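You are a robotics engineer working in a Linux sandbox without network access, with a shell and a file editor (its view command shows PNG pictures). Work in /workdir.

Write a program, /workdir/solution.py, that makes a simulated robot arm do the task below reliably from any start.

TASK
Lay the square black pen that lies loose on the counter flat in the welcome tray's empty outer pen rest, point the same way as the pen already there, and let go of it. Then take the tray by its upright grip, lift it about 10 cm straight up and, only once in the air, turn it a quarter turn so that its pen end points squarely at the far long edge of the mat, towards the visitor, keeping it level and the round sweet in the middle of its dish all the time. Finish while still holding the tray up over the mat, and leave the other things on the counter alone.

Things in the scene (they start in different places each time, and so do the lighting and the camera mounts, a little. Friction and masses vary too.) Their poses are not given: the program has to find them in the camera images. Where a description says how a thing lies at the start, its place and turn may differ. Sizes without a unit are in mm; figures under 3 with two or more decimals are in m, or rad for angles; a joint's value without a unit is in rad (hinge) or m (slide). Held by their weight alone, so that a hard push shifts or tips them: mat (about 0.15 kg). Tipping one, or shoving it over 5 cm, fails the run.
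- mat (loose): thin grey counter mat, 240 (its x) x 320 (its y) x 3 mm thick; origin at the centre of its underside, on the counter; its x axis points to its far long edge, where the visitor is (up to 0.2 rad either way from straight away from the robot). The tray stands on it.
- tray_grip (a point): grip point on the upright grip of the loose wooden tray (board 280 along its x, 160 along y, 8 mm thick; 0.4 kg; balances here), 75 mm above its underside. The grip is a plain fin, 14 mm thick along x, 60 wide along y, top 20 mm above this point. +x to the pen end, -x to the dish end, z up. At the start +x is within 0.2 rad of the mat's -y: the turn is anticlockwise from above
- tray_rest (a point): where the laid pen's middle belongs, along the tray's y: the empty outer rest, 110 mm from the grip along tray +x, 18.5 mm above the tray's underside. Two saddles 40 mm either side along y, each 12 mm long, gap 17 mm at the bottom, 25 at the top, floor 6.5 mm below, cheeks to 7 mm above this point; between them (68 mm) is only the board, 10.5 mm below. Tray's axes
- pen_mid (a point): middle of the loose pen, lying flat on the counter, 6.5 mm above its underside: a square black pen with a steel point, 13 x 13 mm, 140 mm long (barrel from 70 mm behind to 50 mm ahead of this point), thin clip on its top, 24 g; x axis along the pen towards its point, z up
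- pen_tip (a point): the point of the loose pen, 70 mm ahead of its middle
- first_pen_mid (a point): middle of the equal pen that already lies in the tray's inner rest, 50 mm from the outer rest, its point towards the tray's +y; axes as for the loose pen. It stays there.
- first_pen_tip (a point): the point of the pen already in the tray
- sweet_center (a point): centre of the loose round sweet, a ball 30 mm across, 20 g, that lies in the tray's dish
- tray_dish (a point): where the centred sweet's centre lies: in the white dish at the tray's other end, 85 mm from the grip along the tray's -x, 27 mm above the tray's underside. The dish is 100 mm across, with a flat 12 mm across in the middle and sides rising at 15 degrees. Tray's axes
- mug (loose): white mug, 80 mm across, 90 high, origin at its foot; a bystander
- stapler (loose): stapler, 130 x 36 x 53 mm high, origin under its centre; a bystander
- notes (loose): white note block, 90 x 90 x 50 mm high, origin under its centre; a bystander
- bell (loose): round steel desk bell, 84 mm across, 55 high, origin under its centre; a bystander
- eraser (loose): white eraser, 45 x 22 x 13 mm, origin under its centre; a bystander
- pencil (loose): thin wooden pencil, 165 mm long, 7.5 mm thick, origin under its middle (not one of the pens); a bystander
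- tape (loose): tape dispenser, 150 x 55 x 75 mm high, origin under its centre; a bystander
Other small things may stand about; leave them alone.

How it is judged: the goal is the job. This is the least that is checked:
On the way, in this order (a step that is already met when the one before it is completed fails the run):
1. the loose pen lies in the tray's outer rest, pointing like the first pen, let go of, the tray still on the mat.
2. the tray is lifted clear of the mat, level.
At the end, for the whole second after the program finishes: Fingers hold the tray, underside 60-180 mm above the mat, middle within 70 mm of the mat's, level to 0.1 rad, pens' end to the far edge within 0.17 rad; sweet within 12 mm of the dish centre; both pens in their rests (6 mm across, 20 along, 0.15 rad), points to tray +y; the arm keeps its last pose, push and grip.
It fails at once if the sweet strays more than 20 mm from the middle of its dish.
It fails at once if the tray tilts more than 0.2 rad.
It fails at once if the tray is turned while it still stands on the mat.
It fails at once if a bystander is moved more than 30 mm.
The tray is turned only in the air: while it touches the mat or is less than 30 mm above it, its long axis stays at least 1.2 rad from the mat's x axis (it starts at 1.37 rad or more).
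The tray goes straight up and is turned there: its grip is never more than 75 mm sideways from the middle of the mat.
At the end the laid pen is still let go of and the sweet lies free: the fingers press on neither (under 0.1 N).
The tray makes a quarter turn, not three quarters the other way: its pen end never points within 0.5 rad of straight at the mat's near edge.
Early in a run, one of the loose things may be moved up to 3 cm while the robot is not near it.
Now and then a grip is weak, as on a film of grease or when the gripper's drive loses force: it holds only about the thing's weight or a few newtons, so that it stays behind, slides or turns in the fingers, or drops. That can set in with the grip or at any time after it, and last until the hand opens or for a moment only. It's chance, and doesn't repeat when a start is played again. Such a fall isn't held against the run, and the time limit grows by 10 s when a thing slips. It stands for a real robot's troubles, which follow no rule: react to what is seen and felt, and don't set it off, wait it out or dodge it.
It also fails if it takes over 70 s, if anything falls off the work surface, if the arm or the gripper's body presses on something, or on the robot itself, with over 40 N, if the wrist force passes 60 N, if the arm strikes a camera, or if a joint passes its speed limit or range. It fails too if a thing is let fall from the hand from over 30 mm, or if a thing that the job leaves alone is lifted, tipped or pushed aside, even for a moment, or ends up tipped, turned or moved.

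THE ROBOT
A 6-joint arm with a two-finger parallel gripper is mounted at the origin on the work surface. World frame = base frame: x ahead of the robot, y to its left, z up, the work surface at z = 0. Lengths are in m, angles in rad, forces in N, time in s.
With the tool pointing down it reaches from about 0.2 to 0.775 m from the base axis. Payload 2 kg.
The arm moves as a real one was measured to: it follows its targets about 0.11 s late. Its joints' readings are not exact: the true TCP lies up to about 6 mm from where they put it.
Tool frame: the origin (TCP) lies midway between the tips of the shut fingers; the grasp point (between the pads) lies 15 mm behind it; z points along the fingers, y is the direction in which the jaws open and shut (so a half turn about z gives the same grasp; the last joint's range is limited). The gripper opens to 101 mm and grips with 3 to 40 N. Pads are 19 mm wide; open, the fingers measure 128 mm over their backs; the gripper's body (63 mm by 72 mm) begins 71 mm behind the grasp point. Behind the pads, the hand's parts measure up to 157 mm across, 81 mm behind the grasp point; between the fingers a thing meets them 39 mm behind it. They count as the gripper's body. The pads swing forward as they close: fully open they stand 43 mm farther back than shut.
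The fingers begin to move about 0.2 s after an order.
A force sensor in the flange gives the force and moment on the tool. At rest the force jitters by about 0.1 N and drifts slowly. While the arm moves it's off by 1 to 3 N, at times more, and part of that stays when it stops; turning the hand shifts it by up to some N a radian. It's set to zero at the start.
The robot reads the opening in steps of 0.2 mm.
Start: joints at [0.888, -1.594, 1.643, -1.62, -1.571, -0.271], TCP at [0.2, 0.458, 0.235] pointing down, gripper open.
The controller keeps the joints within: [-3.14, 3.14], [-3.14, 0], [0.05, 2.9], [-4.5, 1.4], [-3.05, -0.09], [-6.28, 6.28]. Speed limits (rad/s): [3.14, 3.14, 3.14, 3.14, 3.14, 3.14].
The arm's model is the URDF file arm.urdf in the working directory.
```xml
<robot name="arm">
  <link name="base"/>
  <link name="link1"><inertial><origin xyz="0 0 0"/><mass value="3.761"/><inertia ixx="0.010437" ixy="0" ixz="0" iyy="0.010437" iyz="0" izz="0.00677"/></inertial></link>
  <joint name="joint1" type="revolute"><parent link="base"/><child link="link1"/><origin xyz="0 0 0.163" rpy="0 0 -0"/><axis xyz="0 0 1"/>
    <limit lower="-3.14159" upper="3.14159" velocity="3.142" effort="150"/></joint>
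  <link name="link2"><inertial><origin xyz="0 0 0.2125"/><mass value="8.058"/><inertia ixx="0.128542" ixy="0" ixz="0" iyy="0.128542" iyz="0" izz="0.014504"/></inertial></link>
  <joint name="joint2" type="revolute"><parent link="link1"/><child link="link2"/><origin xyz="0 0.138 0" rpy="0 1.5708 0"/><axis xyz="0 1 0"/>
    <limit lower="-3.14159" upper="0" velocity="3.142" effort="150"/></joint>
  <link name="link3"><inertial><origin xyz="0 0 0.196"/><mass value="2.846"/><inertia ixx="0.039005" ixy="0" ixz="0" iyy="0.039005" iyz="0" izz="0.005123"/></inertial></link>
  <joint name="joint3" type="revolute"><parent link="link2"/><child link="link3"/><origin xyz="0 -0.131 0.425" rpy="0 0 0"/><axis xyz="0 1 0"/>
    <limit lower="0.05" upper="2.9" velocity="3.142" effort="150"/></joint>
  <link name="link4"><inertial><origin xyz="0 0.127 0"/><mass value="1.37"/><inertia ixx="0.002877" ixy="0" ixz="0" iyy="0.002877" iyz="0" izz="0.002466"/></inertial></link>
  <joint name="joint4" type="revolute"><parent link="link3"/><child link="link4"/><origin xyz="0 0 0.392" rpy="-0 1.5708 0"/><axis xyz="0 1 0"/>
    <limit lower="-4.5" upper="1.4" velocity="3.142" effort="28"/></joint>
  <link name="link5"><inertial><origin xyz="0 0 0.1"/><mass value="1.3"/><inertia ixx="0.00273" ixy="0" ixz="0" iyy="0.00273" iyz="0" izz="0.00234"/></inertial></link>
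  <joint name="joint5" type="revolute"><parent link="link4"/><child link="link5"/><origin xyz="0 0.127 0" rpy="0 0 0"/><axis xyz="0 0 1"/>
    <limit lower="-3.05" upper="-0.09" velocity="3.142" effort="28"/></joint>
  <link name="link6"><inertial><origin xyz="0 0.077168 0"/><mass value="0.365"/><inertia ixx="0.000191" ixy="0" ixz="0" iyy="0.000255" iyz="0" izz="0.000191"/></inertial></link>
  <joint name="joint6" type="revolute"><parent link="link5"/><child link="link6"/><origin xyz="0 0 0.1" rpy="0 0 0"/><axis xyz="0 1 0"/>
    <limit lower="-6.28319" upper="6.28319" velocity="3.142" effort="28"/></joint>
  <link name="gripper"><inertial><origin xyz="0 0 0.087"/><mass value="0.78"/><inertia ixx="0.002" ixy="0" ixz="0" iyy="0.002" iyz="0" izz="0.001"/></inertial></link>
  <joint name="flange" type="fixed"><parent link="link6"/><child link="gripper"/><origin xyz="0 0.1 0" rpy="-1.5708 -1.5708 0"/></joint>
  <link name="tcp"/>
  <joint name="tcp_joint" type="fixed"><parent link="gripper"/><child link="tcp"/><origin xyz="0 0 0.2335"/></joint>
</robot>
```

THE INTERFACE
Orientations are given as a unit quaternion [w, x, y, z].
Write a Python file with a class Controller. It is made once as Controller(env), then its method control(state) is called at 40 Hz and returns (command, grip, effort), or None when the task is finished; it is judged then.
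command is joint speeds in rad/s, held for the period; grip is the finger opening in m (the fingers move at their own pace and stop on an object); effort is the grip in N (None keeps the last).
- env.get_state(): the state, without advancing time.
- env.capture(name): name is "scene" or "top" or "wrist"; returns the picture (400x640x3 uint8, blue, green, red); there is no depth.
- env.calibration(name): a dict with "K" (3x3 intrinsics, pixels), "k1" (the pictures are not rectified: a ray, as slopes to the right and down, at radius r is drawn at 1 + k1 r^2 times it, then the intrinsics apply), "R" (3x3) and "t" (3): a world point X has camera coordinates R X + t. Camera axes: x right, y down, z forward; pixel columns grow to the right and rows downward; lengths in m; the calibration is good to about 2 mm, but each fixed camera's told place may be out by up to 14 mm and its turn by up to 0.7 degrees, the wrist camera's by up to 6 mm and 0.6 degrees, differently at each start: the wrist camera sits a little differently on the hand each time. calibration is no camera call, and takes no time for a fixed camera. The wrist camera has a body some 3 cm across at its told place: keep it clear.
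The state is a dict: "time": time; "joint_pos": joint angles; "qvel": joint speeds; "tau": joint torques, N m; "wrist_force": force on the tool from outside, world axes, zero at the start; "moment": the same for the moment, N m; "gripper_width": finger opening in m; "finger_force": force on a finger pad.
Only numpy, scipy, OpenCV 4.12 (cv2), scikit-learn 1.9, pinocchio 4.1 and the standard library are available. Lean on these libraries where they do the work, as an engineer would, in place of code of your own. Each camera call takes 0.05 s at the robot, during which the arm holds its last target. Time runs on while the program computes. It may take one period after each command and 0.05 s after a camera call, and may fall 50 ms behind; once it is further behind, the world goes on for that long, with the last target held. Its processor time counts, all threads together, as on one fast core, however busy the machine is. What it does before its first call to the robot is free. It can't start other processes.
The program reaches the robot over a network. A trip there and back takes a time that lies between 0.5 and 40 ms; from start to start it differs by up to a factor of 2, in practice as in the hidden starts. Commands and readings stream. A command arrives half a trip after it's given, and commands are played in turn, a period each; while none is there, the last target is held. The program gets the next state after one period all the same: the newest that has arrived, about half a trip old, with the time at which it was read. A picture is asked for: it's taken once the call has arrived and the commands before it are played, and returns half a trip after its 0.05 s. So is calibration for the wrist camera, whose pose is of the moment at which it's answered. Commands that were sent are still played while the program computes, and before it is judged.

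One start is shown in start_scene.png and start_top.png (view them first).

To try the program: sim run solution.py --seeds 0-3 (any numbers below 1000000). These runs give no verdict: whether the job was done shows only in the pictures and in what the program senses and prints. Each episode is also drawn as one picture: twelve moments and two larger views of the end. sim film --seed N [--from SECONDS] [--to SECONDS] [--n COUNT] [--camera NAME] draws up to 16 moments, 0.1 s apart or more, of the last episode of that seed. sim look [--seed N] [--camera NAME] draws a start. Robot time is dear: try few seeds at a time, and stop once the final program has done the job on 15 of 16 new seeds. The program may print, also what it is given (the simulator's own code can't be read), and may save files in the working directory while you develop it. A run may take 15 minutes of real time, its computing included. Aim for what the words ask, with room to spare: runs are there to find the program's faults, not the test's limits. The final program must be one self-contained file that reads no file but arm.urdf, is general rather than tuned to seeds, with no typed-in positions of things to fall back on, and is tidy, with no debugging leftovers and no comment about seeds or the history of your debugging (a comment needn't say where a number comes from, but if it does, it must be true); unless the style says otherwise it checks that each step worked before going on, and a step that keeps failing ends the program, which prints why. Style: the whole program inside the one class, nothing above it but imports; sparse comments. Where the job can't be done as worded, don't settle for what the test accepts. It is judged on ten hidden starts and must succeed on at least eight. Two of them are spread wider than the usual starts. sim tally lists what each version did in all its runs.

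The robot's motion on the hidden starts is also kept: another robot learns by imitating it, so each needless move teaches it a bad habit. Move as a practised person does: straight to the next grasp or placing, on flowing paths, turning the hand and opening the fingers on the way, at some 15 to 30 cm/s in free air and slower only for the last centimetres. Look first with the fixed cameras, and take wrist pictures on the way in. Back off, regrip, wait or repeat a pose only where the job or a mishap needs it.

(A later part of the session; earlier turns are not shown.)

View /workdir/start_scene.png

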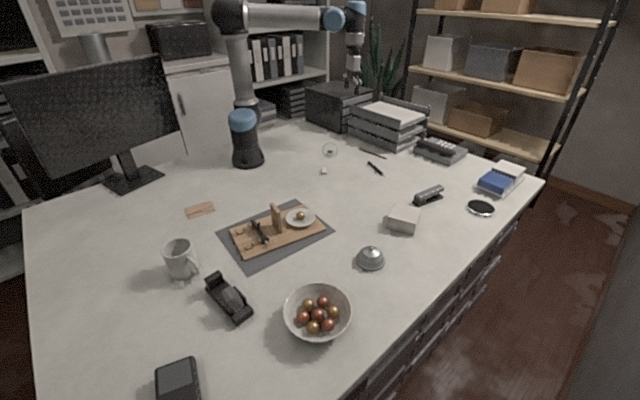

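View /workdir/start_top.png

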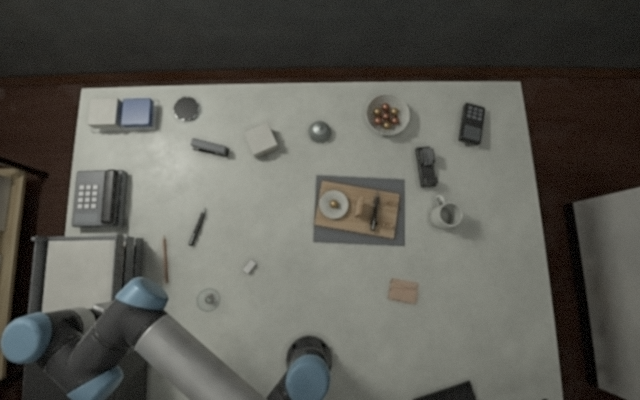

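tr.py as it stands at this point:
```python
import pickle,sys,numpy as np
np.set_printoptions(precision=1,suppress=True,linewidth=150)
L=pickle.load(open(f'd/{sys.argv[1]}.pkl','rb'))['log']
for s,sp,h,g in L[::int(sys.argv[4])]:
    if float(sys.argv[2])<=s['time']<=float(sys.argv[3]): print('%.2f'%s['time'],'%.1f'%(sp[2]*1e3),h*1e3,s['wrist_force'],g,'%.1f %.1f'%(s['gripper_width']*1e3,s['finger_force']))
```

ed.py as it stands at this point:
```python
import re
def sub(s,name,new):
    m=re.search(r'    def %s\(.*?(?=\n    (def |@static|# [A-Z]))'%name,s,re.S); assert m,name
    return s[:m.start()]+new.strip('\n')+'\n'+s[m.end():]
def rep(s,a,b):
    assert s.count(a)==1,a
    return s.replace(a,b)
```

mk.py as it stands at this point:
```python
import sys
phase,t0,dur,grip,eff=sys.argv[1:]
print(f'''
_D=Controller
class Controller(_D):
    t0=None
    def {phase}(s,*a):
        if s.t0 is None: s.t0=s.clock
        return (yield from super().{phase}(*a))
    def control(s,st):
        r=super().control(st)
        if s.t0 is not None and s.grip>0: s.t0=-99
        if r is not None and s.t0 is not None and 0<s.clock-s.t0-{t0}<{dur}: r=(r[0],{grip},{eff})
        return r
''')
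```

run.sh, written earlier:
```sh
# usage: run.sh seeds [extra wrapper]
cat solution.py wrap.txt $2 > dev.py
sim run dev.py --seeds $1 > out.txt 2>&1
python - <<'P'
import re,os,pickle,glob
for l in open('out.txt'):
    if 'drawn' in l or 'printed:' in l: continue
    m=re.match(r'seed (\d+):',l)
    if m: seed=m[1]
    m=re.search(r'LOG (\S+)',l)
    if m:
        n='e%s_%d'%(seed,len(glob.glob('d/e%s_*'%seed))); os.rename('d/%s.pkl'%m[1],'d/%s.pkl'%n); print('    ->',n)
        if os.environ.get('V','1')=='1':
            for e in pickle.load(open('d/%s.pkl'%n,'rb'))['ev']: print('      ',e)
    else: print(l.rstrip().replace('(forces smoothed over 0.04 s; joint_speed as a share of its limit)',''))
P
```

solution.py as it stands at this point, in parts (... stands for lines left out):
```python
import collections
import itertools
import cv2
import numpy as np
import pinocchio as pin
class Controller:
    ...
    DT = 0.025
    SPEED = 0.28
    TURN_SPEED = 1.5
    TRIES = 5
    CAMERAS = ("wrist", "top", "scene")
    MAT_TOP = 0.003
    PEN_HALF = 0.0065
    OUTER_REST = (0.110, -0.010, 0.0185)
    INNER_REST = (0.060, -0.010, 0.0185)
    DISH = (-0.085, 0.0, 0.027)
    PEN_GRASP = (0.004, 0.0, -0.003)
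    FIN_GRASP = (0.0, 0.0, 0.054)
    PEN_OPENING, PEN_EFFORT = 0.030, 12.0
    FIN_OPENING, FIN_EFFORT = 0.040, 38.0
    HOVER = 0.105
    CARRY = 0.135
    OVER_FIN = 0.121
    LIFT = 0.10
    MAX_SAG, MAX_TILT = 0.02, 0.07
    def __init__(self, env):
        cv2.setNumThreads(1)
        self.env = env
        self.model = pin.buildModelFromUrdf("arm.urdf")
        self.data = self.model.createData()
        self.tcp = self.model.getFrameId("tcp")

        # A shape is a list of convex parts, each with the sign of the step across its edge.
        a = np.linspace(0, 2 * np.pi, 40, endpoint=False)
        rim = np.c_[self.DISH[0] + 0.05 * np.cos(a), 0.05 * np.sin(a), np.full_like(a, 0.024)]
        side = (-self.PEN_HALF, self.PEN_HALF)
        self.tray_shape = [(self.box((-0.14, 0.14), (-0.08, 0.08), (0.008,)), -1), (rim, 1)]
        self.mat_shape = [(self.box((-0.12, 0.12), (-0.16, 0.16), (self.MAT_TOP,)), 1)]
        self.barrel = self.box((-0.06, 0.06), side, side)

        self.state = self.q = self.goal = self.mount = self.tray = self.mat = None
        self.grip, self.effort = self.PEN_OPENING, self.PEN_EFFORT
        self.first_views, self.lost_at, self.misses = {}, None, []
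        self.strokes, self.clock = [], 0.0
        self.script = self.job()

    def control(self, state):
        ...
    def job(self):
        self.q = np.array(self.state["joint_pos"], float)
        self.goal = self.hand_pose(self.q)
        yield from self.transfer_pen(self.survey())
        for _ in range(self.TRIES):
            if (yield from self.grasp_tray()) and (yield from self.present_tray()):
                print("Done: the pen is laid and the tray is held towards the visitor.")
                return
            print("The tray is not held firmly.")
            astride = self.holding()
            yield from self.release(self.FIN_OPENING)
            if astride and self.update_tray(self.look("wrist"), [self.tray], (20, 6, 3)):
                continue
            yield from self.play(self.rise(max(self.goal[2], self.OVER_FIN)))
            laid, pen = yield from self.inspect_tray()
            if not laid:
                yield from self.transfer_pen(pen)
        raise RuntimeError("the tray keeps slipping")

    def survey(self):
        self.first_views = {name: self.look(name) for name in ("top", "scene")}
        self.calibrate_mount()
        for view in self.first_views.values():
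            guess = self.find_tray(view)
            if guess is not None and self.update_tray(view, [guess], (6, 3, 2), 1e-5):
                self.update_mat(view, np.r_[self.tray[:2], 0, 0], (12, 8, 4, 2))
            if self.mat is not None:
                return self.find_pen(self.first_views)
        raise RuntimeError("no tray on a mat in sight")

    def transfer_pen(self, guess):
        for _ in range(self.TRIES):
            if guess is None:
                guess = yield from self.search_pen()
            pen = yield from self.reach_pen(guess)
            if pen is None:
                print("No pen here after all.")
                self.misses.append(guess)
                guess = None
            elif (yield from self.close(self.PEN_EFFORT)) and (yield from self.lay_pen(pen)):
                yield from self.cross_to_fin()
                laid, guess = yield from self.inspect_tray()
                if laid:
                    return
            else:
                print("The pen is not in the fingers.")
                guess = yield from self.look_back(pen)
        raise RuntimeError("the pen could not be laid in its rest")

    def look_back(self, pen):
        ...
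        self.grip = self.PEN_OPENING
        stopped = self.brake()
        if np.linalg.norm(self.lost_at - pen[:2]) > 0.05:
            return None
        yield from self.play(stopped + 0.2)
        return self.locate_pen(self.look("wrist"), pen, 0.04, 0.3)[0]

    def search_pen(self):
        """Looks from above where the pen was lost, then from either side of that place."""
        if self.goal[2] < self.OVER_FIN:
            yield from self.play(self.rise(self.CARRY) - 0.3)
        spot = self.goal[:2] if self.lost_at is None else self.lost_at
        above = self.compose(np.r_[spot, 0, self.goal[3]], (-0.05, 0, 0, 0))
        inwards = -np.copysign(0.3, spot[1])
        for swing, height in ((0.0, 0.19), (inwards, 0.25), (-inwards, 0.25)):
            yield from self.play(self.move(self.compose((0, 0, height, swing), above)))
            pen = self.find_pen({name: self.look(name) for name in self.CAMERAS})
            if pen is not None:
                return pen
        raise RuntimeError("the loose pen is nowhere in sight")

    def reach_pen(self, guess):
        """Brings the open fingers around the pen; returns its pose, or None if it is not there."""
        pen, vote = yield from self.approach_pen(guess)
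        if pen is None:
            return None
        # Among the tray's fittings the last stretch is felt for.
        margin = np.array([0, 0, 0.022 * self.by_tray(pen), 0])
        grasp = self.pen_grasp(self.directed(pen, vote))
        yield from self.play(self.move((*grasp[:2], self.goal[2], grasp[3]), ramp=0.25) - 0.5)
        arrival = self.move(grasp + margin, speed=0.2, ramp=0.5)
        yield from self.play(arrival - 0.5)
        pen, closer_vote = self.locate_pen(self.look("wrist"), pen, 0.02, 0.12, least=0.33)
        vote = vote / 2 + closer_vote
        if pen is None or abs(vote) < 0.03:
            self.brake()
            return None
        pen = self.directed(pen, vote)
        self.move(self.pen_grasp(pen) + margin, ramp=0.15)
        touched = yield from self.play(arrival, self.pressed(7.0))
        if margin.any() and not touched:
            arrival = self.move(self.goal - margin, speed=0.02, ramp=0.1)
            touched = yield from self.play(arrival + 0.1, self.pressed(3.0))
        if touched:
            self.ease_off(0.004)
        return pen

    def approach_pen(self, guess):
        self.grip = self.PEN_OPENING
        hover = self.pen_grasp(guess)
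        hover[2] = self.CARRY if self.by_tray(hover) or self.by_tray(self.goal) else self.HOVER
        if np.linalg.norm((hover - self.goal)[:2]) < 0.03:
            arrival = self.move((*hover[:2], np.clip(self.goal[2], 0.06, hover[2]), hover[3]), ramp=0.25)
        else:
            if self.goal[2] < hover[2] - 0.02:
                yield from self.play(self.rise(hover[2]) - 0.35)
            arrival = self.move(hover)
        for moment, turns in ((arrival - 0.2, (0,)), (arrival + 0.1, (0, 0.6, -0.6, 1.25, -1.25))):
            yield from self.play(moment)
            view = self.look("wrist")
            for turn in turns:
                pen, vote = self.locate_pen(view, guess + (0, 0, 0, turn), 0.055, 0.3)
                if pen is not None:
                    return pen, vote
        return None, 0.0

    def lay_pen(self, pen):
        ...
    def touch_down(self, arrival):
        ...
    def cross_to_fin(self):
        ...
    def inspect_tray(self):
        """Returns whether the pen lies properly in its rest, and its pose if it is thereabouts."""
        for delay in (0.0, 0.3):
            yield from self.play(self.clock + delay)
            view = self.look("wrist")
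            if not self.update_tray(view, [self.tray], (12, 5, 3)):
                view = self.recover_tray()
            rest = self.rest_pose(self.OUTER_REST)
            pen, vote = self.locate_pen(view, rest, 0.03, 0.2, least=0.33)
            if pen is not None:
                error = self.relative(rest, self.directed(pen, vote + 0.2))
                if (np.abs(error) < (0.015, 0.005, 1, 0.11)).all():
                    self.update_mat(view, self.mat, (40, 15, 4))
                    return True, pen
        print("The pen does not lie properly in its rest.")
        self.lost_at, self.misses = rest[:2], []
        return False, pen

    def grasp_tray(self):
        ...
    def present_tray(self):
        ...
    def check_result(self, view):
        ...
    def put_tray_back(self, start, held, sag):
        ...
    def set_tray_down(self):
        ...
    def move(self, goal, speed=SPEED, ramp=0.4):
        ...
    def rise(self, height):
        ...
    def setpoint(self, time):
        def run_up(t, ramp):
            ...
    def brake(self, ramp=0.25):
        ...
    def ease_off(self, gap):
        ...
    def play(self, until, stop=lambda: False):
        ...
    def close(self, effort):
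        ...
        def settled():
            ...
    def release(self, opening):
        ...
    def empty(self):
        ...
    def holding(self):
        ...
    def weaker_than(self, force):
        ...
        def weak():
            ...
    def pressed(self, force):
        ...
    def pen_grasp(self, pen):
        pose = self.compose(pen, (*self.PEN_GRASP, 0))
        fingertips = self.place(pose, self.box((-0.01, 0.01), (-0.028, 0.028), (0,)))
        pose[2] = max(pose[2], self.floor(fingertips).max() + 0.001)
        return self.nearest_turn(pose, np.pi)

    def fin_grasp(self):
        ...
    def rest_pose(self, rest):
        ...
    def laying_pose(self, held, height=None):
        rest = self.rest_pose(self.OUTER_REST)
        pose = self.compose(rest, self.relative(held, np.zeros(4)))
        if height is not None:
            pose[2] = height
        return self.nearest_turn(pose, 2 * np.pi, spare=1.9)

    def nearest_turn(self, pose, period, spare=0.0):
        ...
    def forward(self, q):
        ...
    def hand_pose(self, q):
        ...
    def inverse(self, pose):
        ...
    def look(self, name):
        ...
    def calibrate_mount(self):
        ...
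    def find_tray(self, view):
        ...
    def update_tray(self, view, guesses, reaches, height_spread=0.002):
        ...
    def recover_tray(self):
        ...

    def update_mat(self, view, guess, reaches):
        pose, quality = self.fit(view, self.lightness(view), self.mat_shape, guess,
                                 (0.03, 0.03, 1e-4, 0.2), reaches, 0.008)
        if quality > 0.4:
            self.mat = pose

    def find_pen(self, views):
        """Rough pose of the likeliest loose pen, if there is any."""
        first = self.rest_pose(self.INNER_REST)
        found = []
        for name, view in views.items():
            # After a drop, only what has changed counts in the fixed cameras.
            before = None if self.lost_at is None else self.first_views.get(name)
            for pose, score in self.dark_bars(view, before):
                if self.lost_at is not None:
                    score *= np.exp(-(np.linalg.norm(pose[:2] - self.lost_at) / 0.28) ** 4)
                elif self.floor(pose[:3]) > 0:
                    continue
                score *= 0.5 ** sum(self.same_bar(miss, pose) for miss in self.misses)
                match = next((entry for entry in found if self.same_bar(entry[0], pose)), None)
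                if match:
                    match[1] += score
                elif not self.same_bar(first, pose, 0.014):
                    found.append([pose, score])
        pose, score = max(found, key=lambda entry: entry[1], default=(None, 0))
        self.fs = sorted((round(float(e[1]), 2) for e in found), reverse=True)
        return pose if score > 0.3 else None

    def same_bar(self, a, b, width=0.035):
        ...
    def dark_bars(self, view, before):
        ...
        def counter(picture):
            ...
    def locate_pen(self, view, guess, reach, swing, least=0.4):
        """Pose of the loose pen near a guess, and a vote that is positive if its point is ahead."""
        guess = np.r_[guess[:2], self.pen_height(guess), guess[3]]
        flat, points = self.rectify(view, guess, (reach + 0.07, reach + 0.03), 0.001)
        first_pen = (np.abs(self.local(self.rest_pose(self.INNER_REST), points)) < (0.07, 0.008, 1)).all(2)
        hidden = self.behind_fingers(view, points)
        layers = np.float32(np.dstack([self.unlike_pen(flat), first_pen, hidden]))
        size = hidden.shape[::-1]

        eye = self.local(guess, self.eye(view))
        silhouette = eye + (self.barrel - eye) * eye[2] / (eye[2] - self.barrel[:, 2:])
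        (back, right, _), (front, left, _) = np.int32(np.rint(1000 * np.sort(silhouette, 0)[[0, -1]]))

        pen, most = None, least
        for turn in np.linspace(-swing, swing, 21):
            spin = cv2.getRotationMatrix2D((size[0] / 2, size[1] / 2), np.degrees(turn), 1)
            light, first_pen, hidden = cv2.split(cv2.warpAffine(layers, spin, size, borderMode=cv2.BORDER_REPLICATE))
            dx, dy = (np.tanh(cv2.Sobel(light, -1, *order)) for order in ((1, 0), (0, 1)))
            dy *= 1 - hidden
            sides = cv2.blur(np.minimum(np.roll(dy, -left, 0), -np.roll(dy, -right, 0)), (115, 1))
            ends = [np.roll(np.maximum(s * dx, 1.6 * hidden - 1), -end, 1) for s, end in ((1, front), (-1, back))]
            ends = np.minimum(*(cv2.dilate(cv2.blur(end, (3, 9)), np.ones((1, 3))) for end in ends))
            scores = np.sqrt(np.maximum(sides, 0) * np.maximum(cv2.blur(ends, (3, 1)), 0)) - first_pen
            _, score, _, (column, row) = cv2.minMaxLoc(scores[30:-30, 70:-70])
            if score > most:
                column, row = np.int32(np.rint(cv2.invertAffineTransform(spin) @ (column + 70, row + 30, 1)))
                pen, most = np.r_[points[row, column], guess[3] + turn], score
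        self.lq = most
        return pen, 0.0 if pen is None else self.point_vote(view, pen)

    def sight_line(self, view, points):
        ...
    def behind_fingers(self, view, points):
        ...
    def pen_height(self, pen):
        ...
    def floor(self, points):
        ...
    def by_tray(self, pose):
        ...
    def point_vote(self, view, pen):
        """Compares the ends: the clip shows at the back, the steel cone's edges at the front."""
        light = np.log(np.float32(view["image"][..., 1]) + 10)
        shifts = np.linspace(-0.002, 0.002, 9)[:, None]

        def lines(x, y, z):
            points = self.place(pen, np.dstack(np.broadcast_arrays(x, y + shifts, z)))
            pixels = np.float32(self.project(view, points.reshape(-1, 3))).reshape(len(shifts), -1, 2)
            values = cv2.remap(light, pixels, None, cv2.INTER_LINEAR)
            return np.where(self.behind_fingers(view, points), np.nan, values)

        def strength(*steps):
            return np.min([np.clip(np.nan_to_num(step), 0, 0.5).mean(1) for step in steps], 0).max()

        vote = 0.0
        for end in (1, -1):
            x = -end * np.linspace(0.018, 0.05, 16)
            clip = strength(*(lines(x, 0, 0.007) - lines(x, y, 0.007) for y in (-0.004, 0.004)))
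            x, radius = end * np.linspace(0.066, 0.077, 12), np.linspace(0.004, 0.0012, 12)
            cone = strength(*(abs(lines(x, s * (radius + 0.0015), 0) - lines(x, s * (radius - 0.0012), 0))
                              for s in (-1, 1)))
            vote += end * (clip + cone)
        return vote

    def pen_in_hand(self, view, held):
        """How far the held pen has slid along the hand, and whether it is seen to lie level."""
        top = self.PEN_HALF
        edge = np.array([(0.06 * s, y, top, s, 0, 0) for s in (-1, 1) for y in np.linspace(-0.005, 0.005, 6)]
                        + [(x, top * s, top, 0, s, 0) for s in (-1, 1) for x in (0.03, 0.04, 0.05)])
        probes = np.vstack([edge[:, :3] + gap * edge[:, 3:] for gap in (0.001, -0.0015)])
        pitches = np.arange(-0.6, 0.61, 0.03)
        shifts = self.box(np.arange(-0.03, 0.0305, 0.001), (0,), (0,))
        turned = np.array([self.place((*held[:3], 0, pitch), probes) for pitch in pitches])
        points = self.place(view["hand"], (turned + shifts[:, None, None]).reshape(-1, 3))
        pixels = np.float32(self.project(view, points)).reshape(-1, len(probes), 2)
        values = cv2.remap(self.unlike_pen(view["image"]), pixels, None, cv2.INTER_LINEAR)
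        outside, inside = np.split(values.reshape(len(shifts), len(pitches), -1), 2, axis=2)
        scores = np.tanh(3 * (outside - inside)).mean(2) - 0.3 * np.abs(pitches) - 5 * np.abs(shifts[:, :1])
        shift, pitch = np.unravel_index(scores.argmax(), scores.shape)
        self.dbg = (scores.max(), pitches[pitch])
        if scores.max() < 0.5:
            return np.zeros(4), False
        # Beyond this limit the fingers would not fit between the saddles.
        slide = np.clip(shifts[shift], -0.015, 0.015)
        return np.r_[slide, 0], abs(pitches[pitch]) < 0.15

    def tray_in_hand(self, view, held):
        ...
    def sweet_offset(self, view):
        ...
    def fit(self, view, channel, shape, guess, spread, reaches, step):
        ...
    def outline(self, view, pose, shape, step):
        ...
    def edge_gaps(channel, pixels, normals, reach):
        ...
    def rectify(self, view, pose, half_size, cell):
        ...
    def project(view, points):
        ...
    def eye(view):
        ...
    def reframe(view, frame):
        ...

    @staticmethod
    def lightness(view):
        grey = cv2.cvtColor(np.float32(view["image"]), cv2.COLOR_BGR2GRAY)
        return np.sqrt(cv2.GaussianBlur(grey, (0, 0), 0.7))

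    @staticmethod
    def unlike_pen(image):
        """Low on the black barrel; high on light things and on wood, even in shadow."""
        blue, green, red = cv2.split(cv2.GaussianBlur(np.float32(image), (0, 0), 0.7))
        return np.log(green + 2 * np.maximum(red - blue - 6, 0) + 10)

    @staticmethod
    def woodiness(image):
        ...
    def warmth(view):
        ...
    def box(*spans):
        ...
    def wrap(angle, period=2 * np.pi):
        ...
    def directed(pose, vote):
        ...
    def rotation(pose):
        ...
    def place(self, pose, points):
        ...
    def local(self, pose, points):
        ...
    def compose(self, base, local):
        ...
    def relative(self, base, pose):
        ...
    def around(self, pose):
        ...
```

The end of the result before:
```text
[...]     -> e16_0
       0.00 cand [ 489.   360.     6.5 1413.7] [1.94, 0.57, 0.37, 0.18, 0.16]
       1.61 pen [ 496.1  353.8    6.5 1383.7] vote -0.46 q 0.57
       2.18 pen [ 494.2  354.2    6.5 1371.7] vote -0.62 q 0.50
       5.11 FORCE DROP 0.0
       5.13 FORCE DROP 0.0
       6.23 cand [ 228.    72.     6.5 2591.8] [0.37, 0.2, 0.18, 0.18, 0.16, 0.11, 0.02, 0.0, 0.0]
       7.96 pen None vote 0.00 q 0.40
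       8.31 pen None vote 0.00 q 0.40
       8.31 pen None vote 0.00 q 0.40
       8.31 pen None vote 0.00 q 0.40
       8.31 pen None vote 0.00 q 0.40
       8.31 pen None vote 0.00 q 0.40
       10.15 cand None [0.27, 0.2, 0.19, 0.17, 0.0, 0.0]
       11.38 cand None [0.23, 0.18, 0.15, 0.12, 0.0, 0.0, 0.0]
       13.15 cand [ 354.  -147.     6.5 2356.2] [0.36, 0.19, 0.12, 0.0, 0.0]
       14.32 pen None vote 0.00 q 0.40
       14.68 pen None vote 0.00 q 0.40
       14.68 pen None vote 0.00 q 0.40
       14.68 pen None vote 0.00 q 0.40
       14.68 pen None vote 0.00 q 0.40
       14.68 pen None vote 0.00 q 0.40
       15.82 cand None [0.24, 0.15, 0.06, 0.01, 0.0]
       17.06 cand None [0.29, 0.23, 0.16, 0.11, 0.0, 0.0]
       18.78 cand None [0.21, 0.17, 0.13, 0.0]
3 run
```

```bash
cd /workdir; python - <<'E'
import pickle,cv2,numpy as np
def g(n,t,name='wrist'): return min((p for p in pickle.load(open(f'd/{n}.pkl','rb'))['pics'] if p['name']==name),key=lambda p:abs(p['time']-t))['image']
I=[g('e11_0',7.27),g('e11_0',14.07),g('e11_0',99),g('e14_0',1.98),g('e14_0',14.25),g('e14_0',99),g('e15_0',6.16),g('e15_0',7.52),g('e12_0',8.47),g('e16_0',2.18),g('e16_0',6.23),g('e16_0',11.38,'top')]
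cv2.imwrite('pics/f.png',np.vstack([np.hstack(I[3*r:3*r+3]) for r in range(4)]))
E
python tr.py e15_0 7.7 9 2
```

View /workdir/pics/f.png

```text
7.72 55.9 [ 588.    35.1   76.8 -186.9] [ 1.8 -4.   0.7] 0.03 29.9 0.0
7.77 49.6 [ 587.6   34.6   68.4 -186.9] [ 1.8 -4.   0.3] 0.03 29.9 0.0
7.82 44.8 [ 587.1   34.    60.5 -187. ] [ 1.7 -3.6  0.2] 0.03 29.9 0.0
7.87 41.4 [ 586.6   33.3   53.6 -187.1] [ 2.5 -5.5 -0.1] 0.03 29.9 0.0
7.92 39.4 [ 586.3   32.9   48.  -187.1] [ 2.6 -4.4  0.4] 0.03 29.9 0.0
7.97 38.5 [ 586.2   32.7   43.9 -187.1] [ 1.1 -3.6 -0.7] 0.03 29.9 0.0
8.02 38.2 [ 586.1   32.7   41.1 -187.1] [ 1.3 -3.2 -0.4] 0.03 29.9 0.0
8.07 38.2 [ 586.2   32.6   39.5 -187.1] [ 1.6 -3.2  0.5] 0.03 29.9 0.0
8.12 37.7 [ 586.2   32.6   38.6 -187.1] [ 1.7 -3.4  0.2] 0.03 29.9 0.0
8.17 36.7 [ 586.2   32.6   38.3 -187.1] [ 1.9 -3.6  0.8] 0.03 29.9 0.0
8.22 35.7 [ 586.3   32.6   37.8 -187.1] [ 1.7 -3.4  1. ] 0.03 29.9 0.0
8.27 34.7 [ 586.4   32.6   37.1 -187.1] [ 1.7 -3.4  0.8] 0.03 29.9 0.0
8.32 33.7 [ 586.3   32.6   36.2 -187.1] [ 1.5 -3.5  0.4] 0.03 29.9 0.0
8.37 32.7 [ 586.3   32.6   35.2 -187.1] [ 1.7 -3.4  0.6] 0.03 29.9 0.0
8.42 31.7 [ 586.3   32.6   34.3 -187.1] [ 1.4 -4.   0.6] 0.03 29.9 0.0
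8.47 30.7 [ 586.3   32.6   33.3 -187.1] [ 2.1 -3.9  0.8] 0.03 29.9 0.0
8.52 29.7 [ 586.3   32.6   32.3 -187.1] [ 1.9 -3.8  0.7] 0.03 29.9 0.0
8.57 28.7 [ 586.3   32.6   31.3 -187.1] [ 1.5 -3.9  0.3] 0.03 29.9 0.0
8.62 27.7 [ 586.3   32.6   30.3 -187.1] [ 1.4 -3.2  0.7] 0.03 29.9 0.0
8.67 26.7 [ 586.3   32.6   29.3 -187.1] [ 1.4 -3.5  0.4] 0.03 29.9 0.0
8.72 25.7 [ 586.3   32.6   28.3 -187.1] [ 2.  -3.2  0.5] 0.03 29.9 0.0
8.77 24.7 [ 586.3   32.6   27.3 -187.1] [ 1.4 -4.   2.2] 0.03 29.9 0.8
8.82 30.8 [ 586.5   32.6   26.5 -187.1] [-1.1 -2.9 10.2] 0.0 29.9 3.7
8.87 30.8 [ 586.4   32.6   26.8 -187.1] [ 1.2 -3.2  3.5] 0.0 29.9 1.5
8.92 30.8 [ 586.3   32.6   28.6 -187.1] [ 1.8 -4.   0.5] 0.0 29.9 0.0
8.97 30.8 [ 586.4   32.6   30.  -187.1] [ 1.6 -3.8  0.7] 0.0 29.9 0.0
```

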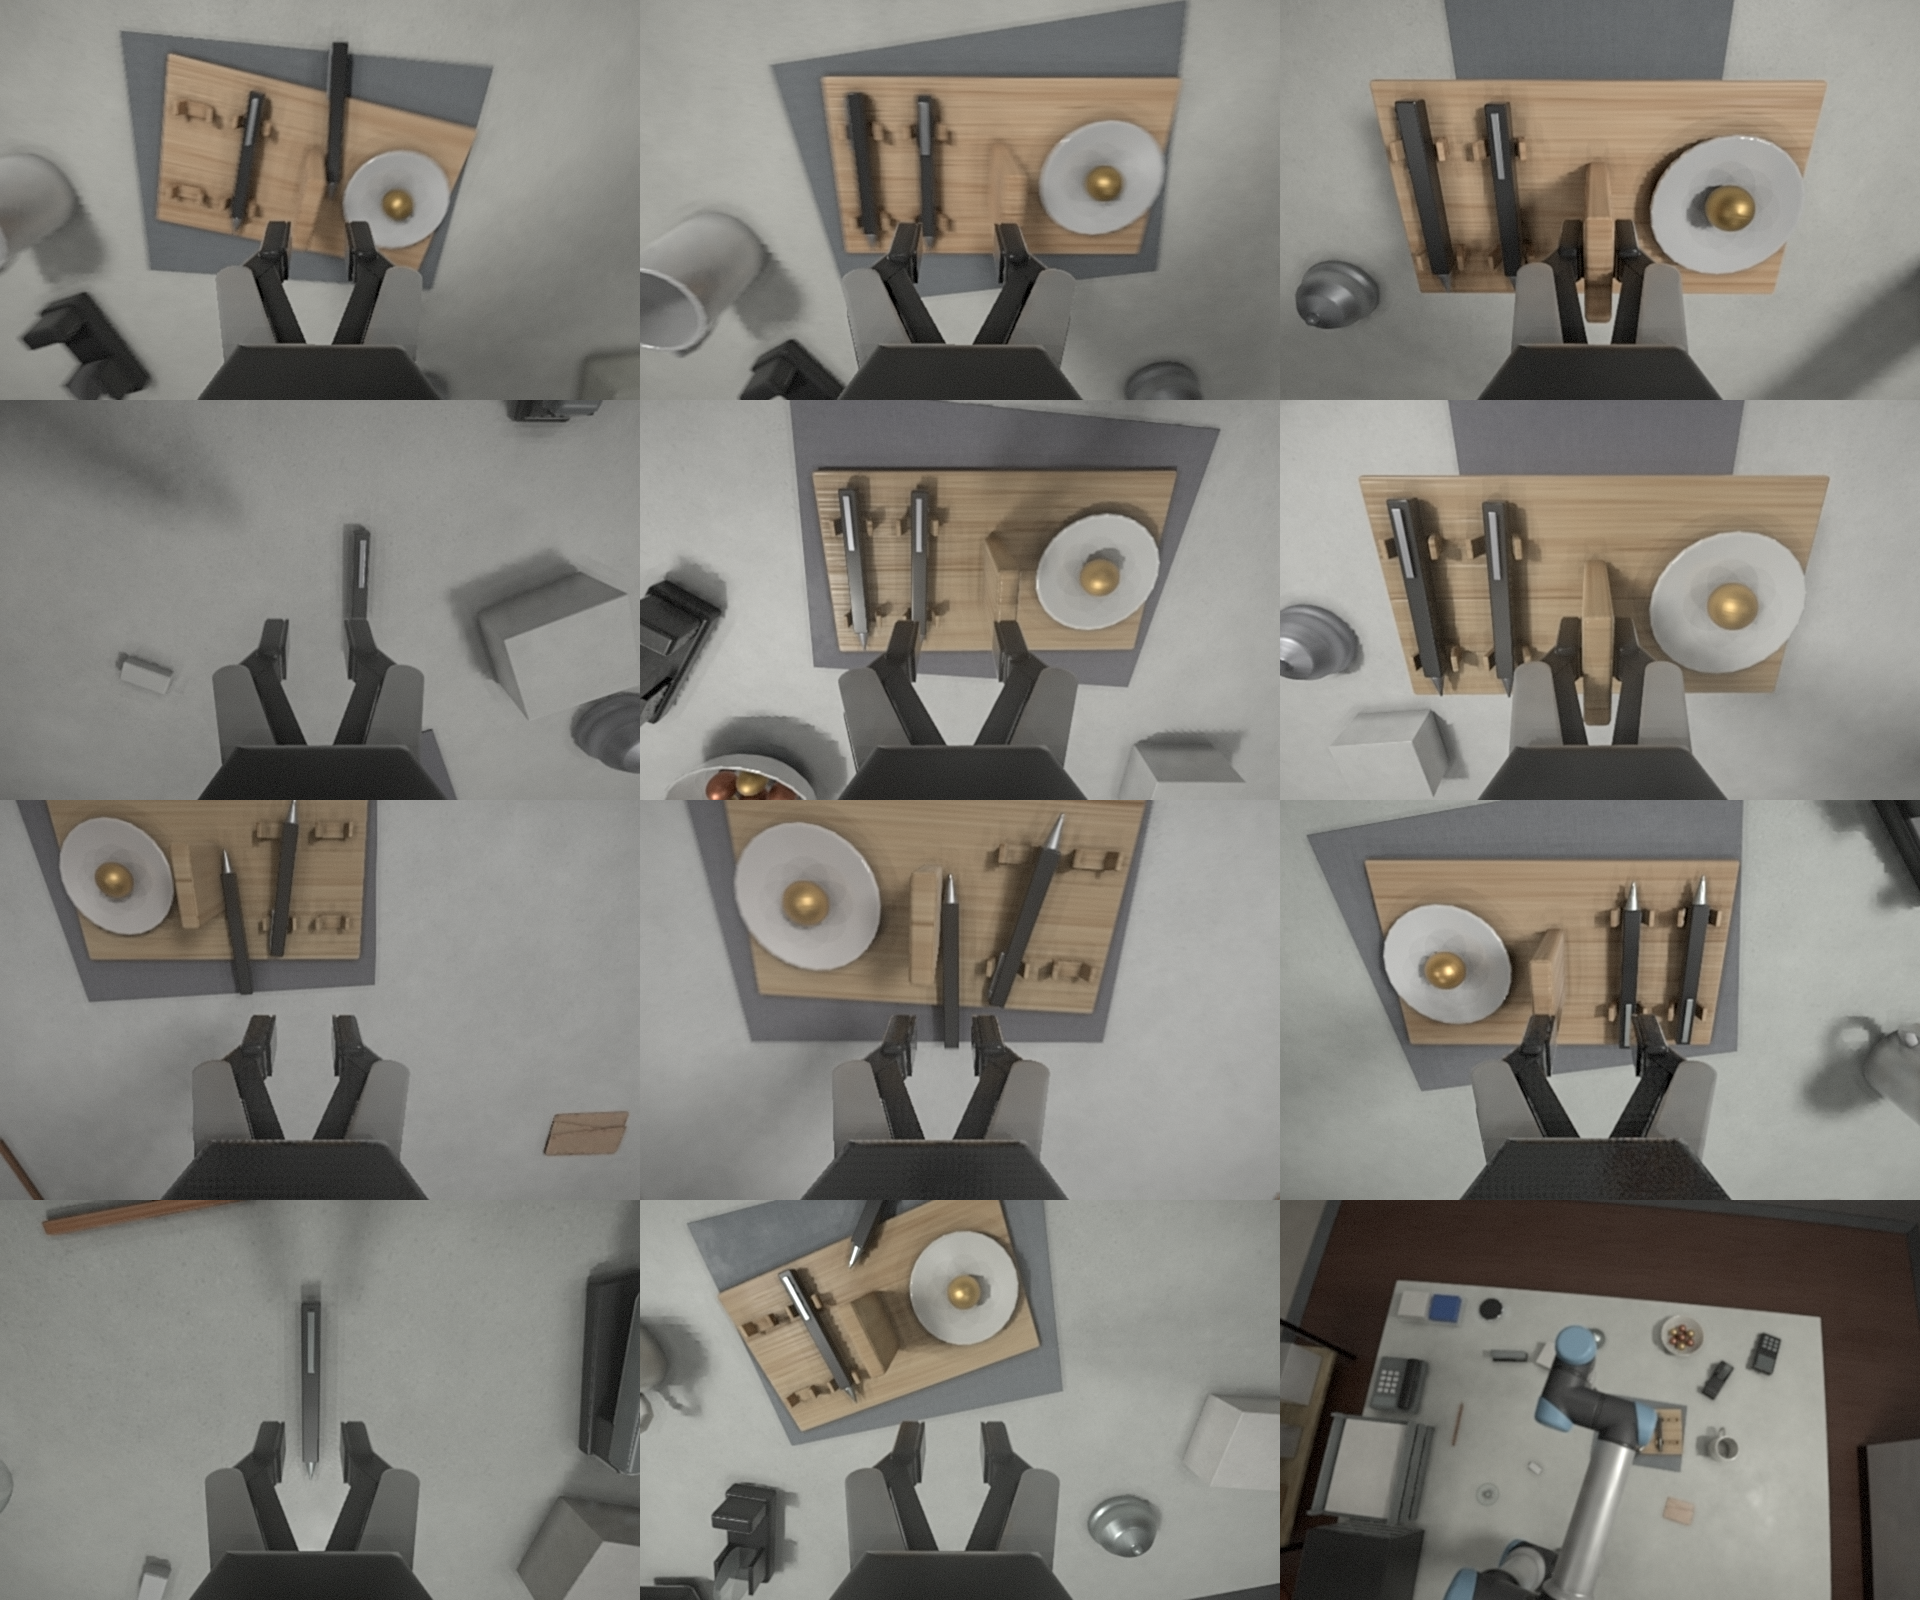

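```bash
cd /workdir; python - <<'E'
from ed import *
s=open('solution.py').read()
s=sub(s,'search_pen','''
    def search_pen(self):
        """Looks from above where the pen was lost, then with the arm out of the fixed cameras' way."""
        if self.goal[2] < self.OVER_FIN:
            yield from self.play(self.rise(self.CARRY) - 0.3)
        spot = self.goal[:2] if self.lost_at is None else self.lost_at
        for place, least in ((spot, 0.42), (self.home[:2], 0.22)):
            yield from self.play(self.move((*place, self.home[2], self.goal[3])))
            pen = self.find_pen({name: self.look(name) for name in self.CAMERAS}, least)
            if pen is not None:
                return pen
        raise RuntimeError("the loose pen is nowhere in sight")
''')
s=rep(s,"self.goal = self.hand_pose(self.q)","self.home = self.goal = self.hand_pose(self.q)")
s=rep(s,"self.state = self.q = self.goal = self.mount = self.tray = self.mat = None","self.state = self.q = self.home = self.goal = None\n        self.mount = self.tray = self.mat = None")
s=rep(s,"self.find_pen(self.first_views)","self.find_pen(self.first_views, 0.4)")
s=rep(s,"def find_pen(self, views):","def find_pen(self, views, least):")
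s=rep(s,"score > 0.3 else","score > least else")
s=rep(s,'''        pen, closer_vote = self.locate_pen(self.look("wrist"), pen, 0.02, 0.12, least=0.33)
        vote = vote / 2 + closer_vote
        if pen is None or abs(vote) < 0.03:
            self.brake()
            return None
        pen = self.directed(pen, vote)
''','''        closer, closer_vote = self.locate_pen(self.look("wrist"), pen, 0.02, 0.12, least=0.33)
        vote = vote / 2 + closer_vote
        if abs(vote) < (0.15 if closer is None else 0.03):
            self.brake()
            return None
        pen = self.directed(pen if closer is None else closer, vote)
''')
s=rep(s,'''        hover[2] = self.CARRY if self.by_tray(hover)''','''        if self.misses and self.same_bar(self.misses[-1], guess):
            # Glare may have hidden the pen: look at it from the other end.
            hover[3] -= np.copysign(np.pi, hover[3])
        hover[2] = self.CARRY if self.by_tray(hover)''')
s=rep(s,'''        fingertips = self.place(''','''        if np.linalg.norm((pose - self.tray)[:2]) < 0.075:
            # Keep the hand clear of the fin, as far as the gap between the saddles allows.
            ends = [pose + np.r_[self.rotation(pen)[:, 0] * shift, 0] for shift in (-0.016, 0.024)]
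            pose = max(ends, key=lambda end: np.linalg.norm((end - self.tray)[:2]))
        fingertips = self.place(''')
s=rep(s,'''        # Beyond this limit the fingers would not fit between the saddles.
        slide = np.clip(shifts[shift], -0.015, 0.015)
        return np.r_[slide, 0],''','''        return np.r_[shifts[shift], 0],''')
s=rep(s,'''        rest = self.rest_pose(self.OUTER_REST)
        pose = self.compose(rest, self.relative(held, np.zeros(4)))
''','''        hand = self.relative(held, np.zeros(4))
        hand[0] = np.clip(hand[0], -0.012, 0.032)  # The fingers must fit between the saddles.
        pose = self.compose(self.rest_pose(self.OUTER_REST), hand)
''')
s=rep(s,'''        light = np.log(np.float32(view["image"][..., 1]) + 10)
''','''        light = self.unlike_pen(view["image"], blur=0.5)
''')
s=rep(s,"def unlike_pen(image):","def unlike_pen(image, blur=0.7):")
s=rep(s,"np.float32(image), (0, 0), 0.7))","np.float32(image), (0, 0), blur))")
open('solution.py','w').write(s)
E
cat > t7.py <<'E'
import pickle,glob,numpy as np
src=open('solution.py').read()
for W_ in (2,4,6):
  ns={};exec(src.replace("green + 2 *","green + %d *"%W_),ns);print(W_);T=[];Lq=[];H=[]
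  for n in 'e0_0 e1_0 e2_1 e3_1 e4_0 e5_0 e6_0 e7_0 e8_0 e9_0 e10_0 e11_0 e12_0 e13_0 e14_0'.split():
    D=pickle.load(open(f'd/{n}.pkl','rb'));c=ns['Controller'](None);c.state=dict(gripper_width=.032)
    P=D['pics'];c.update_tray(P[0],[c.find_tray(P[0])],(6,3,2),1e-5);c.mat=D['mat'];g=c.find_pen(dict(top=P[0],scene=P[1]),.4)
    W=[p for p in P if p['name']=='wrist'];k=[i for i,p in enumerate(W) if 'held' in p][-1]; k+= n in('e0_0','e1_0')
    for v in W[:2]: r=c.locate_pen(v,g,.055,.3,.1);T.append((c.lq,abs(r[1])))
    c.update_tray(W[k+1],c.around(c.tray),(25,10,3));c.state=dict(gripper_width=.04)
    r=c.locate_pen(W[k+1],c.rest_pose(c.OUTER_REST),.03,.2,.1);Lq.append((c.lq,r[1],*c.relative(c.rest_pose(c.OUTER_REST),r[0])[:2]*1e3))
    if n=='e11_0': print([c.locate_pen(v,np.array([.37,-.166,0,-.15]),.02,.12)[1] for v in W if 7<v['time']<8])
  np.set_printoptions(precision=2,suppress=True,linewidth=170);print(np.sort(T,0)[:8].T);print(np.array(Lq).T)
E
OMP_NUM_THREADS=1 python t7.py
```

```text
2
[np.float32(0.12113051), np.float32(0.08659239)]
[[0.44 0.47 0.52 0.54 0.59 0.59 0.59 0.6 ]
 [0.16 0.47 0.47 0.48 0.48 0.49 0.49 0.49]]
[[ 0.61  0.73  0.72  0.68  0.55  0.72  0.6   0.79  0.71  0.52  0.59  0.68  0.49  0.69  0.46]
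 [ 0.31  0.47  0.48  0.37  0.48  0.48  0.38  0.46  0.47  0.32  0.26 -0.01  0.32  0.48  0.38]
 [ 1.    0.    2.   -1.    1.    0.   -2.    1.    1.   -1.   -2.    1.   -1.    0.   -1.  ]
 [ 0.   -2.    0.    0.    1.   -1.    0.   -1.   -2.    0.   -1.   -3.    0.    0.   -1.  ]]
4
[np.float32(0.25018093), np.float32(0.18764836)]
[[0.44 0.47 0.52 0.54 0.59 0.59 0.6  0.6 ]
 [0.18 0.47 0.47 0.48 0.48 0.49 0.49 0.49]]
[[ 0.66  0.77  0.78  0.71  0.61  0.75  0.62  0.82  0.75  0.6   0.63  0.76  0.58  0.74  0.54]
 [ 0.48  0.48  0.48  0.43  0.48  0.48  0.19  0.46  0.47  0.3   0.43 -0.01  0.39  0.49  0.41]
 [ 1.    0.    2.   -1.    0.    0.   16.    1.    1.   -1.   -2.    0.   -1.    0.    0.  ]
 [ 0.   -2.    0.   -1.    1.   -1.    0.   -1.   -2.   -1.   -1.   -3.   -1.    0.   -2.  ]]
6
[np.float32(0.31353575), np.float32(0.25972146)]
[[0.44 0.47 0.52 0.54 0.59 0.59 0.6  0.6 ]
 [0.21 0.47 0.47 0.48 0.48 0.49 0.49 0.49]]
[[ 0.67  0.79  0.8   0.73  0.64  0.77  0.64  0.83  0.77  0.63  0.66  0.79  0.62  0.77  0.58]
 [ 0.2   0.48  0.48  0.43  0.49  0.48  0.2   0.46  0.47  0.43  0.16 -0.01  0.41  0.48  0.42]
 [20.    0.    2.   -1.    1.    0.   17.    1.    1.   -1.   17.    0.   -1.    0.   -1.  ]
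 [ 0.   -2.    0.   -1.   -3.   -1.   -1.   -1.   -2.   -1.   -1.   -3.   -1.   -1.   -2.  ]]
```

```bash
cd /workdir; python - <<'E'
from ed import *
s=open('solution.py').read()
s=rep(s,'self.unlike_pen(view["image"], blur=0.5)','self.unlike_pen(view["image"], blur=0.5, wood_weight=4)')
s=rep(s,"def unlike_pen(image, blur=0.7):","def unlike_pen(image, blur=0.7, wood_weight=2):")
s=rep(s,"green + 2 *","green + wood_weight *")
s=rep(s,"for delay in (0.0, 0.3):","for delay, reach in ((0.0, 0.012), (0.3, 0.03)):")
s=rep(s,"rest, 0.03, 0.2, least","rest, reach, 0.2, least")
import re
s=re.sub(r"        self\.(lq|dbg|fs) = .*\n","",s)
open('solution.py','w').write(s)
r=open('run.sh').read()
r=rep(r,"cat solution.py wrap.txt $2 > dev.py","sed 's/^        return pen, 0.0 if pen is None/        self.lq = most\\n&/' solution.py | cat - wrap.txt $2 > dev.py")
open('run.sh','w').write(r)
E
python mk.py lay_pen 1.75 0.15 0.03 12 > x.txt; bash run.sh 15-16 x.txt | grep -vE 'tray True|mat|inhand'| cut -c1-150
python mk.py present_tray 0.0 0.5 0.02 12 > x.txt; bash run.sh 17-17 x.txt | grep -vE 'mat'| cut -c1-150
python mk.py lay_pen 0.0 0.15 0.03 12 > x.txt; bash run.sh 18-18 x.txt | grep -vE 'tray True|mat|inhand'| cut -c1-150
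python mk.py present_tray 2.0 0.15 0.02 12 > x.txt; bash run.sh 19-19 x.txt | grep -vE 'mat'| cut -c1-150
```

```text
seed 15: ran (19.85 s, 0.13 s of it while the program computed)
  peaks : {'wrist_N': 10.05, 'joint_speed': 0.47}
    The pen is not in the fingers.
    Giving up: a pen has left its rest
    -> e15_1
       0.00 cand [492.  396.    6.5 314.2] 
       1.57 pen [485.2 381.2   6.5 344.2] vote 0.54 q 0.54
       2.16 pen [484.  381.8   6.5 332.2] vote 0.65 q 0.63
       5.08 FORCE DROP 0.0
       5.11 FORCE DROP 0.0
       5.16 held [-4.  0.  3.  0.] [0. 0. 0. 0.] False 0
       6.21 cand [ 591.    42.     6.5 2906. ] 
       7.17 pen [ 584.    38.5   18.9 2876. ] vote -0.23 q 0.64
       7.72 pen [ 584.2   35.4   18.9 2900. ] vote -0.27 q 0.64
       11.04 held [12.  0.  3.  0.] [0. 0. 0. 0.] True 0
       11.57 tray False [ 641.2   33.4    5.  4464.6] q 0.34
       11.57 held [12.  0.  3.  0.] [0. 0. 0. 0.] True 0
       13.82 pen [ 604.   -66.8   22.9 6033.7] vote 0.16 q 0.50
       18.50 sweet 5.3
seed 16: ran (24.43 s, 0.44 s of it while the program computed)
  peaks : {'wrist_N': 2.87, 'joint_speed': 0.44}
    The pen is not in the fingers.
    No pen here after all.
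    No pen here after all.
    Giving up: the loose pen is nowhere in sight
    -> e16_1
       0.00 cand [ 489.   360.     6.5 1413.7] 
       1.60 pen [ 496.1  353.8    6.5 1383.7] vote -0.47 q 0.57
       2.17 pen [ 494.2  354.2    6.5 1371.7] vote -0.61 q 0.51
       5.10 FORCE DROP 0.0
       5.12 FORCE DROP 0.0
       6.25 cand None 
       9.15 cand [ 354.  -126.     6.5 2591.8] 
       11.70 pen None vote 0.00 q 0.40
       12.05 pen None vote 0.00 q 0.40
       12.05 pen None vote 0.00 q 0.40
       12.05 pen None vote 0.00 q 0.40
       12.05 pen None vote 0.00 q 0.40
       12.05 pen None vote 0.00 q 0.40
       13.18 cand None 
       16.06 cand [ 354.  -126.     6.5 2591.8] 
       18.61 pen None vote 0.00 q 0.40
       18.97 pen None vote 0.00 q 0.40
       18.97 pen None vote 0.00 q 0.40
       18.97 pen None vote 0.00 q 0.40
       18.97 pen None vote 0.00 q 0.40
       18.97 pen None vote 0.00 q 0.40
       20.09 cand None 
       22.92 cand None 
2 run
seed 17: ran (16.94 s, 0.06 s of it while the program computed)
  peaks : {'wrist_N': 35.88, 'joint_speed': 0.47}
    The tray is not held firmly.
    Done: the pen is laid and the tray is held towards the visitor.
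    -> e17_0
       0.00 tray True [ 538.4 -233.5    3.  4702.9] q 0.95
       0.00 cand [ 504.   291.     6.5 2748.9] 
       1.73 pen [ 521.3  280.6    6.5 2748.9] vote -0.61 q 0.85
       2.31 pen [ 519.5  281.3    6.5 2736.9] vote -0.61 q 0.74
       5.91 tray True [ 556.1 -253.2    3.  4705.8] q 0.81
       5.91 held [-4. -0.  3.  0.] [1. 0. 0. 0.] True 0
       6.43 tray True [ 555.4 -252.3    3.  4706.1] q 0.54
       6.43 held [-4. -0.  3.  0.] [1. 0. 0. 0.] True 0
       8.57 tray True [ 556.2 -253.1    3.1 4704.4] q 0.79
       8.57 pen [ 543.3 -364.    21.6 6275.2] vote 0.42 q 0.59
       9.97 FORCE DROP 11.4
       9.99 FORCE DROP 11.8
       10.17 FORCE DROP 0.0
       10.19 FORCE DROP 0.0
       10.24 inhand [ 3.  15.3] [  556.1  -253.4     3.9 -1576.3] q 0.79
       11.02 tray True [  556.5  -255.3     4.1 -1576.8] q 0.66
       13.39 inhand [ 0.9 14.4] [  556.3  -255.7    96.3 -1573.4] q 0.81
       15.59 inhand [1.  9.1] [ 556.9 -255.1  103.5  -49.8] q 0.77
       15.59 sweet 5.3
1 run
seed 18: ran (16.84 s, 0.06 s of it while the program computed)
  peaks : {'wrist_N': 6.83, 'joint_speed': 0.57}
    The pen is not in the fingers.
    Done: the pen is laid and the tray is held towards the visitor.
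    -> e18_0
       0.00 cand [ 399.   303.     6.5 2434.7] 
       1.43 pen [ 403.1  295.5    6.5 2464.7] vote -0.68 q 0.74
       2.01 pen [ 401.6  296.8    6.5 2464.7] vote -0.77 q 0.83
       3.13 FORCE DROP 3.5
       3.16 FORCE DROP 2.3
       3.18 FORCE DROP 1.9
       3.98 pen [ 404.8  326.3    6.5 5606.3] vote 0.65 q 0.85
       4.63 pen [ 404.6  327.7    6.5 5606.3] vote 0.71 q 0.84
       5.22 pen [ 404.8  326.3    6.5 5606.3] vote 0.76 q 0.79
       8.14 held [    4.      0.      3.  -3141.6] [-1.  0.  0.  0.] True 0
       8.67 held [    4.      0.      3.  -3141.6] [1. 0. 0. 0.] True 0
       10.92 pen [ 622.5  -69.4   22.8 6146.7] vote 0.46 q 0.69
       15.49 sweet 2.7
1 run
seed 19: ran (29.78 s, 0.11 s of it while the program computed)
  peaks : {'wrist_N': 10.46, 'joint_speed': 0.48}
    The tray is not held firmly.
    The pen does not lie properly in its rest.
    Done: the pen is laid and the tray is held towards the visitor.
    -> e19_0
       0.00 tray True [ 433.4 -128.7    3.  4558.9] q 0.91
       0.00 cand [ 507.   324.     6.5 2120.6] 
       1.68 pen [ 504.7  314.4    6.5 2090.6] vote -0.50 q 0.61
       2.25 pen [ 501.1  314.6    6.5 2078.6] vote -0.63 q 0.62
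       5.61 tray True [ 421.6 -151.     3.5 4558.5] q 0.73
       5.61 held [    4.     -0.      3.  -3141.6] [0. 0. 0. 0.] True 0
       6.13 tray False [ 421.6 -151.     3.5 4558.5] q 0.41
       6.13 held [    4.     -0.      3.  -3141.6] [0. 0. 0. 0.] True 0
       8.41 tray True [ 422.4 -147.4    3.2 4557.5] q 0.81
       8.41 pen [ 396.  -251.5   21.7 6028.3] vote -0.04 q 0.49
       10.78 inhand [0.8 5.4] [ 422.9 -147.7   95.6 4556.2] q 0.79
       11.83 FORCE DROP 11.7
       11.86 FORCE DROP 11.7
       12.03 FORCE DROP 0.0
       12.06 FORCE DROP 0.0
       12.28 inhand [inf  0.] [ 422.9 -147.7   95.6 4556.2] q 0.00
       13.66 tray False [ 422.4 -147.4    3.  6010.3] q 0.09
       13.66 tray True [ 418.1 -145.7    2.5 5610.3] q 0.82
       13.66 pen None vote 0.00 q 0.33
       14.16 tray True [ 418.1 -145.7    2.4 5610.2] q 0.82
       14.16 pen None vote 0.00 q 0.33
       15.09 cand [ 564.  -258.     6.5 2748.9] 
       16.65 pen [ 557.  -254.     8.  2808.9] vote 0.63 q 0.41
       17.25 pen None vote 0.00 q 0.33
       21.48 tray False [ 418.1 -145.7    2.4 5610.2] q 0.40
       21.48 held [-4.  0.  3.  0.] [-2.  0.  0.  0.] True 0
       21.98 tray True [ 419.1 -142.7    1.3 5607.7] q 0.74
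       21.98 held [-4.  0.  3.  0.] [-1.  0.  0.  0.] True 0
       22.52 tray True [ 418.8 -142.3    1.3 5607.4] q 0.52
       22.52 held [-4.  0.  3.  0.] [-1.  0.  0.  0.] True 0
       24.70 tray True [ 417.9 -141.5    2.3 5607.7] q 0.71
       24.70 pen [ 495.7 -215.4   20.8 7098.5] vote 0.17 q 0.37
       27.07 inhand [-0.1  4.1] [ 418.  -142.    95.9 -676.4] q 0.81
       28.43 inhand [-0.   6.5] [ 417.9 -141.8  101.9 -179.3] q 0.80
       28.43 sweet 3.7
1 run
```

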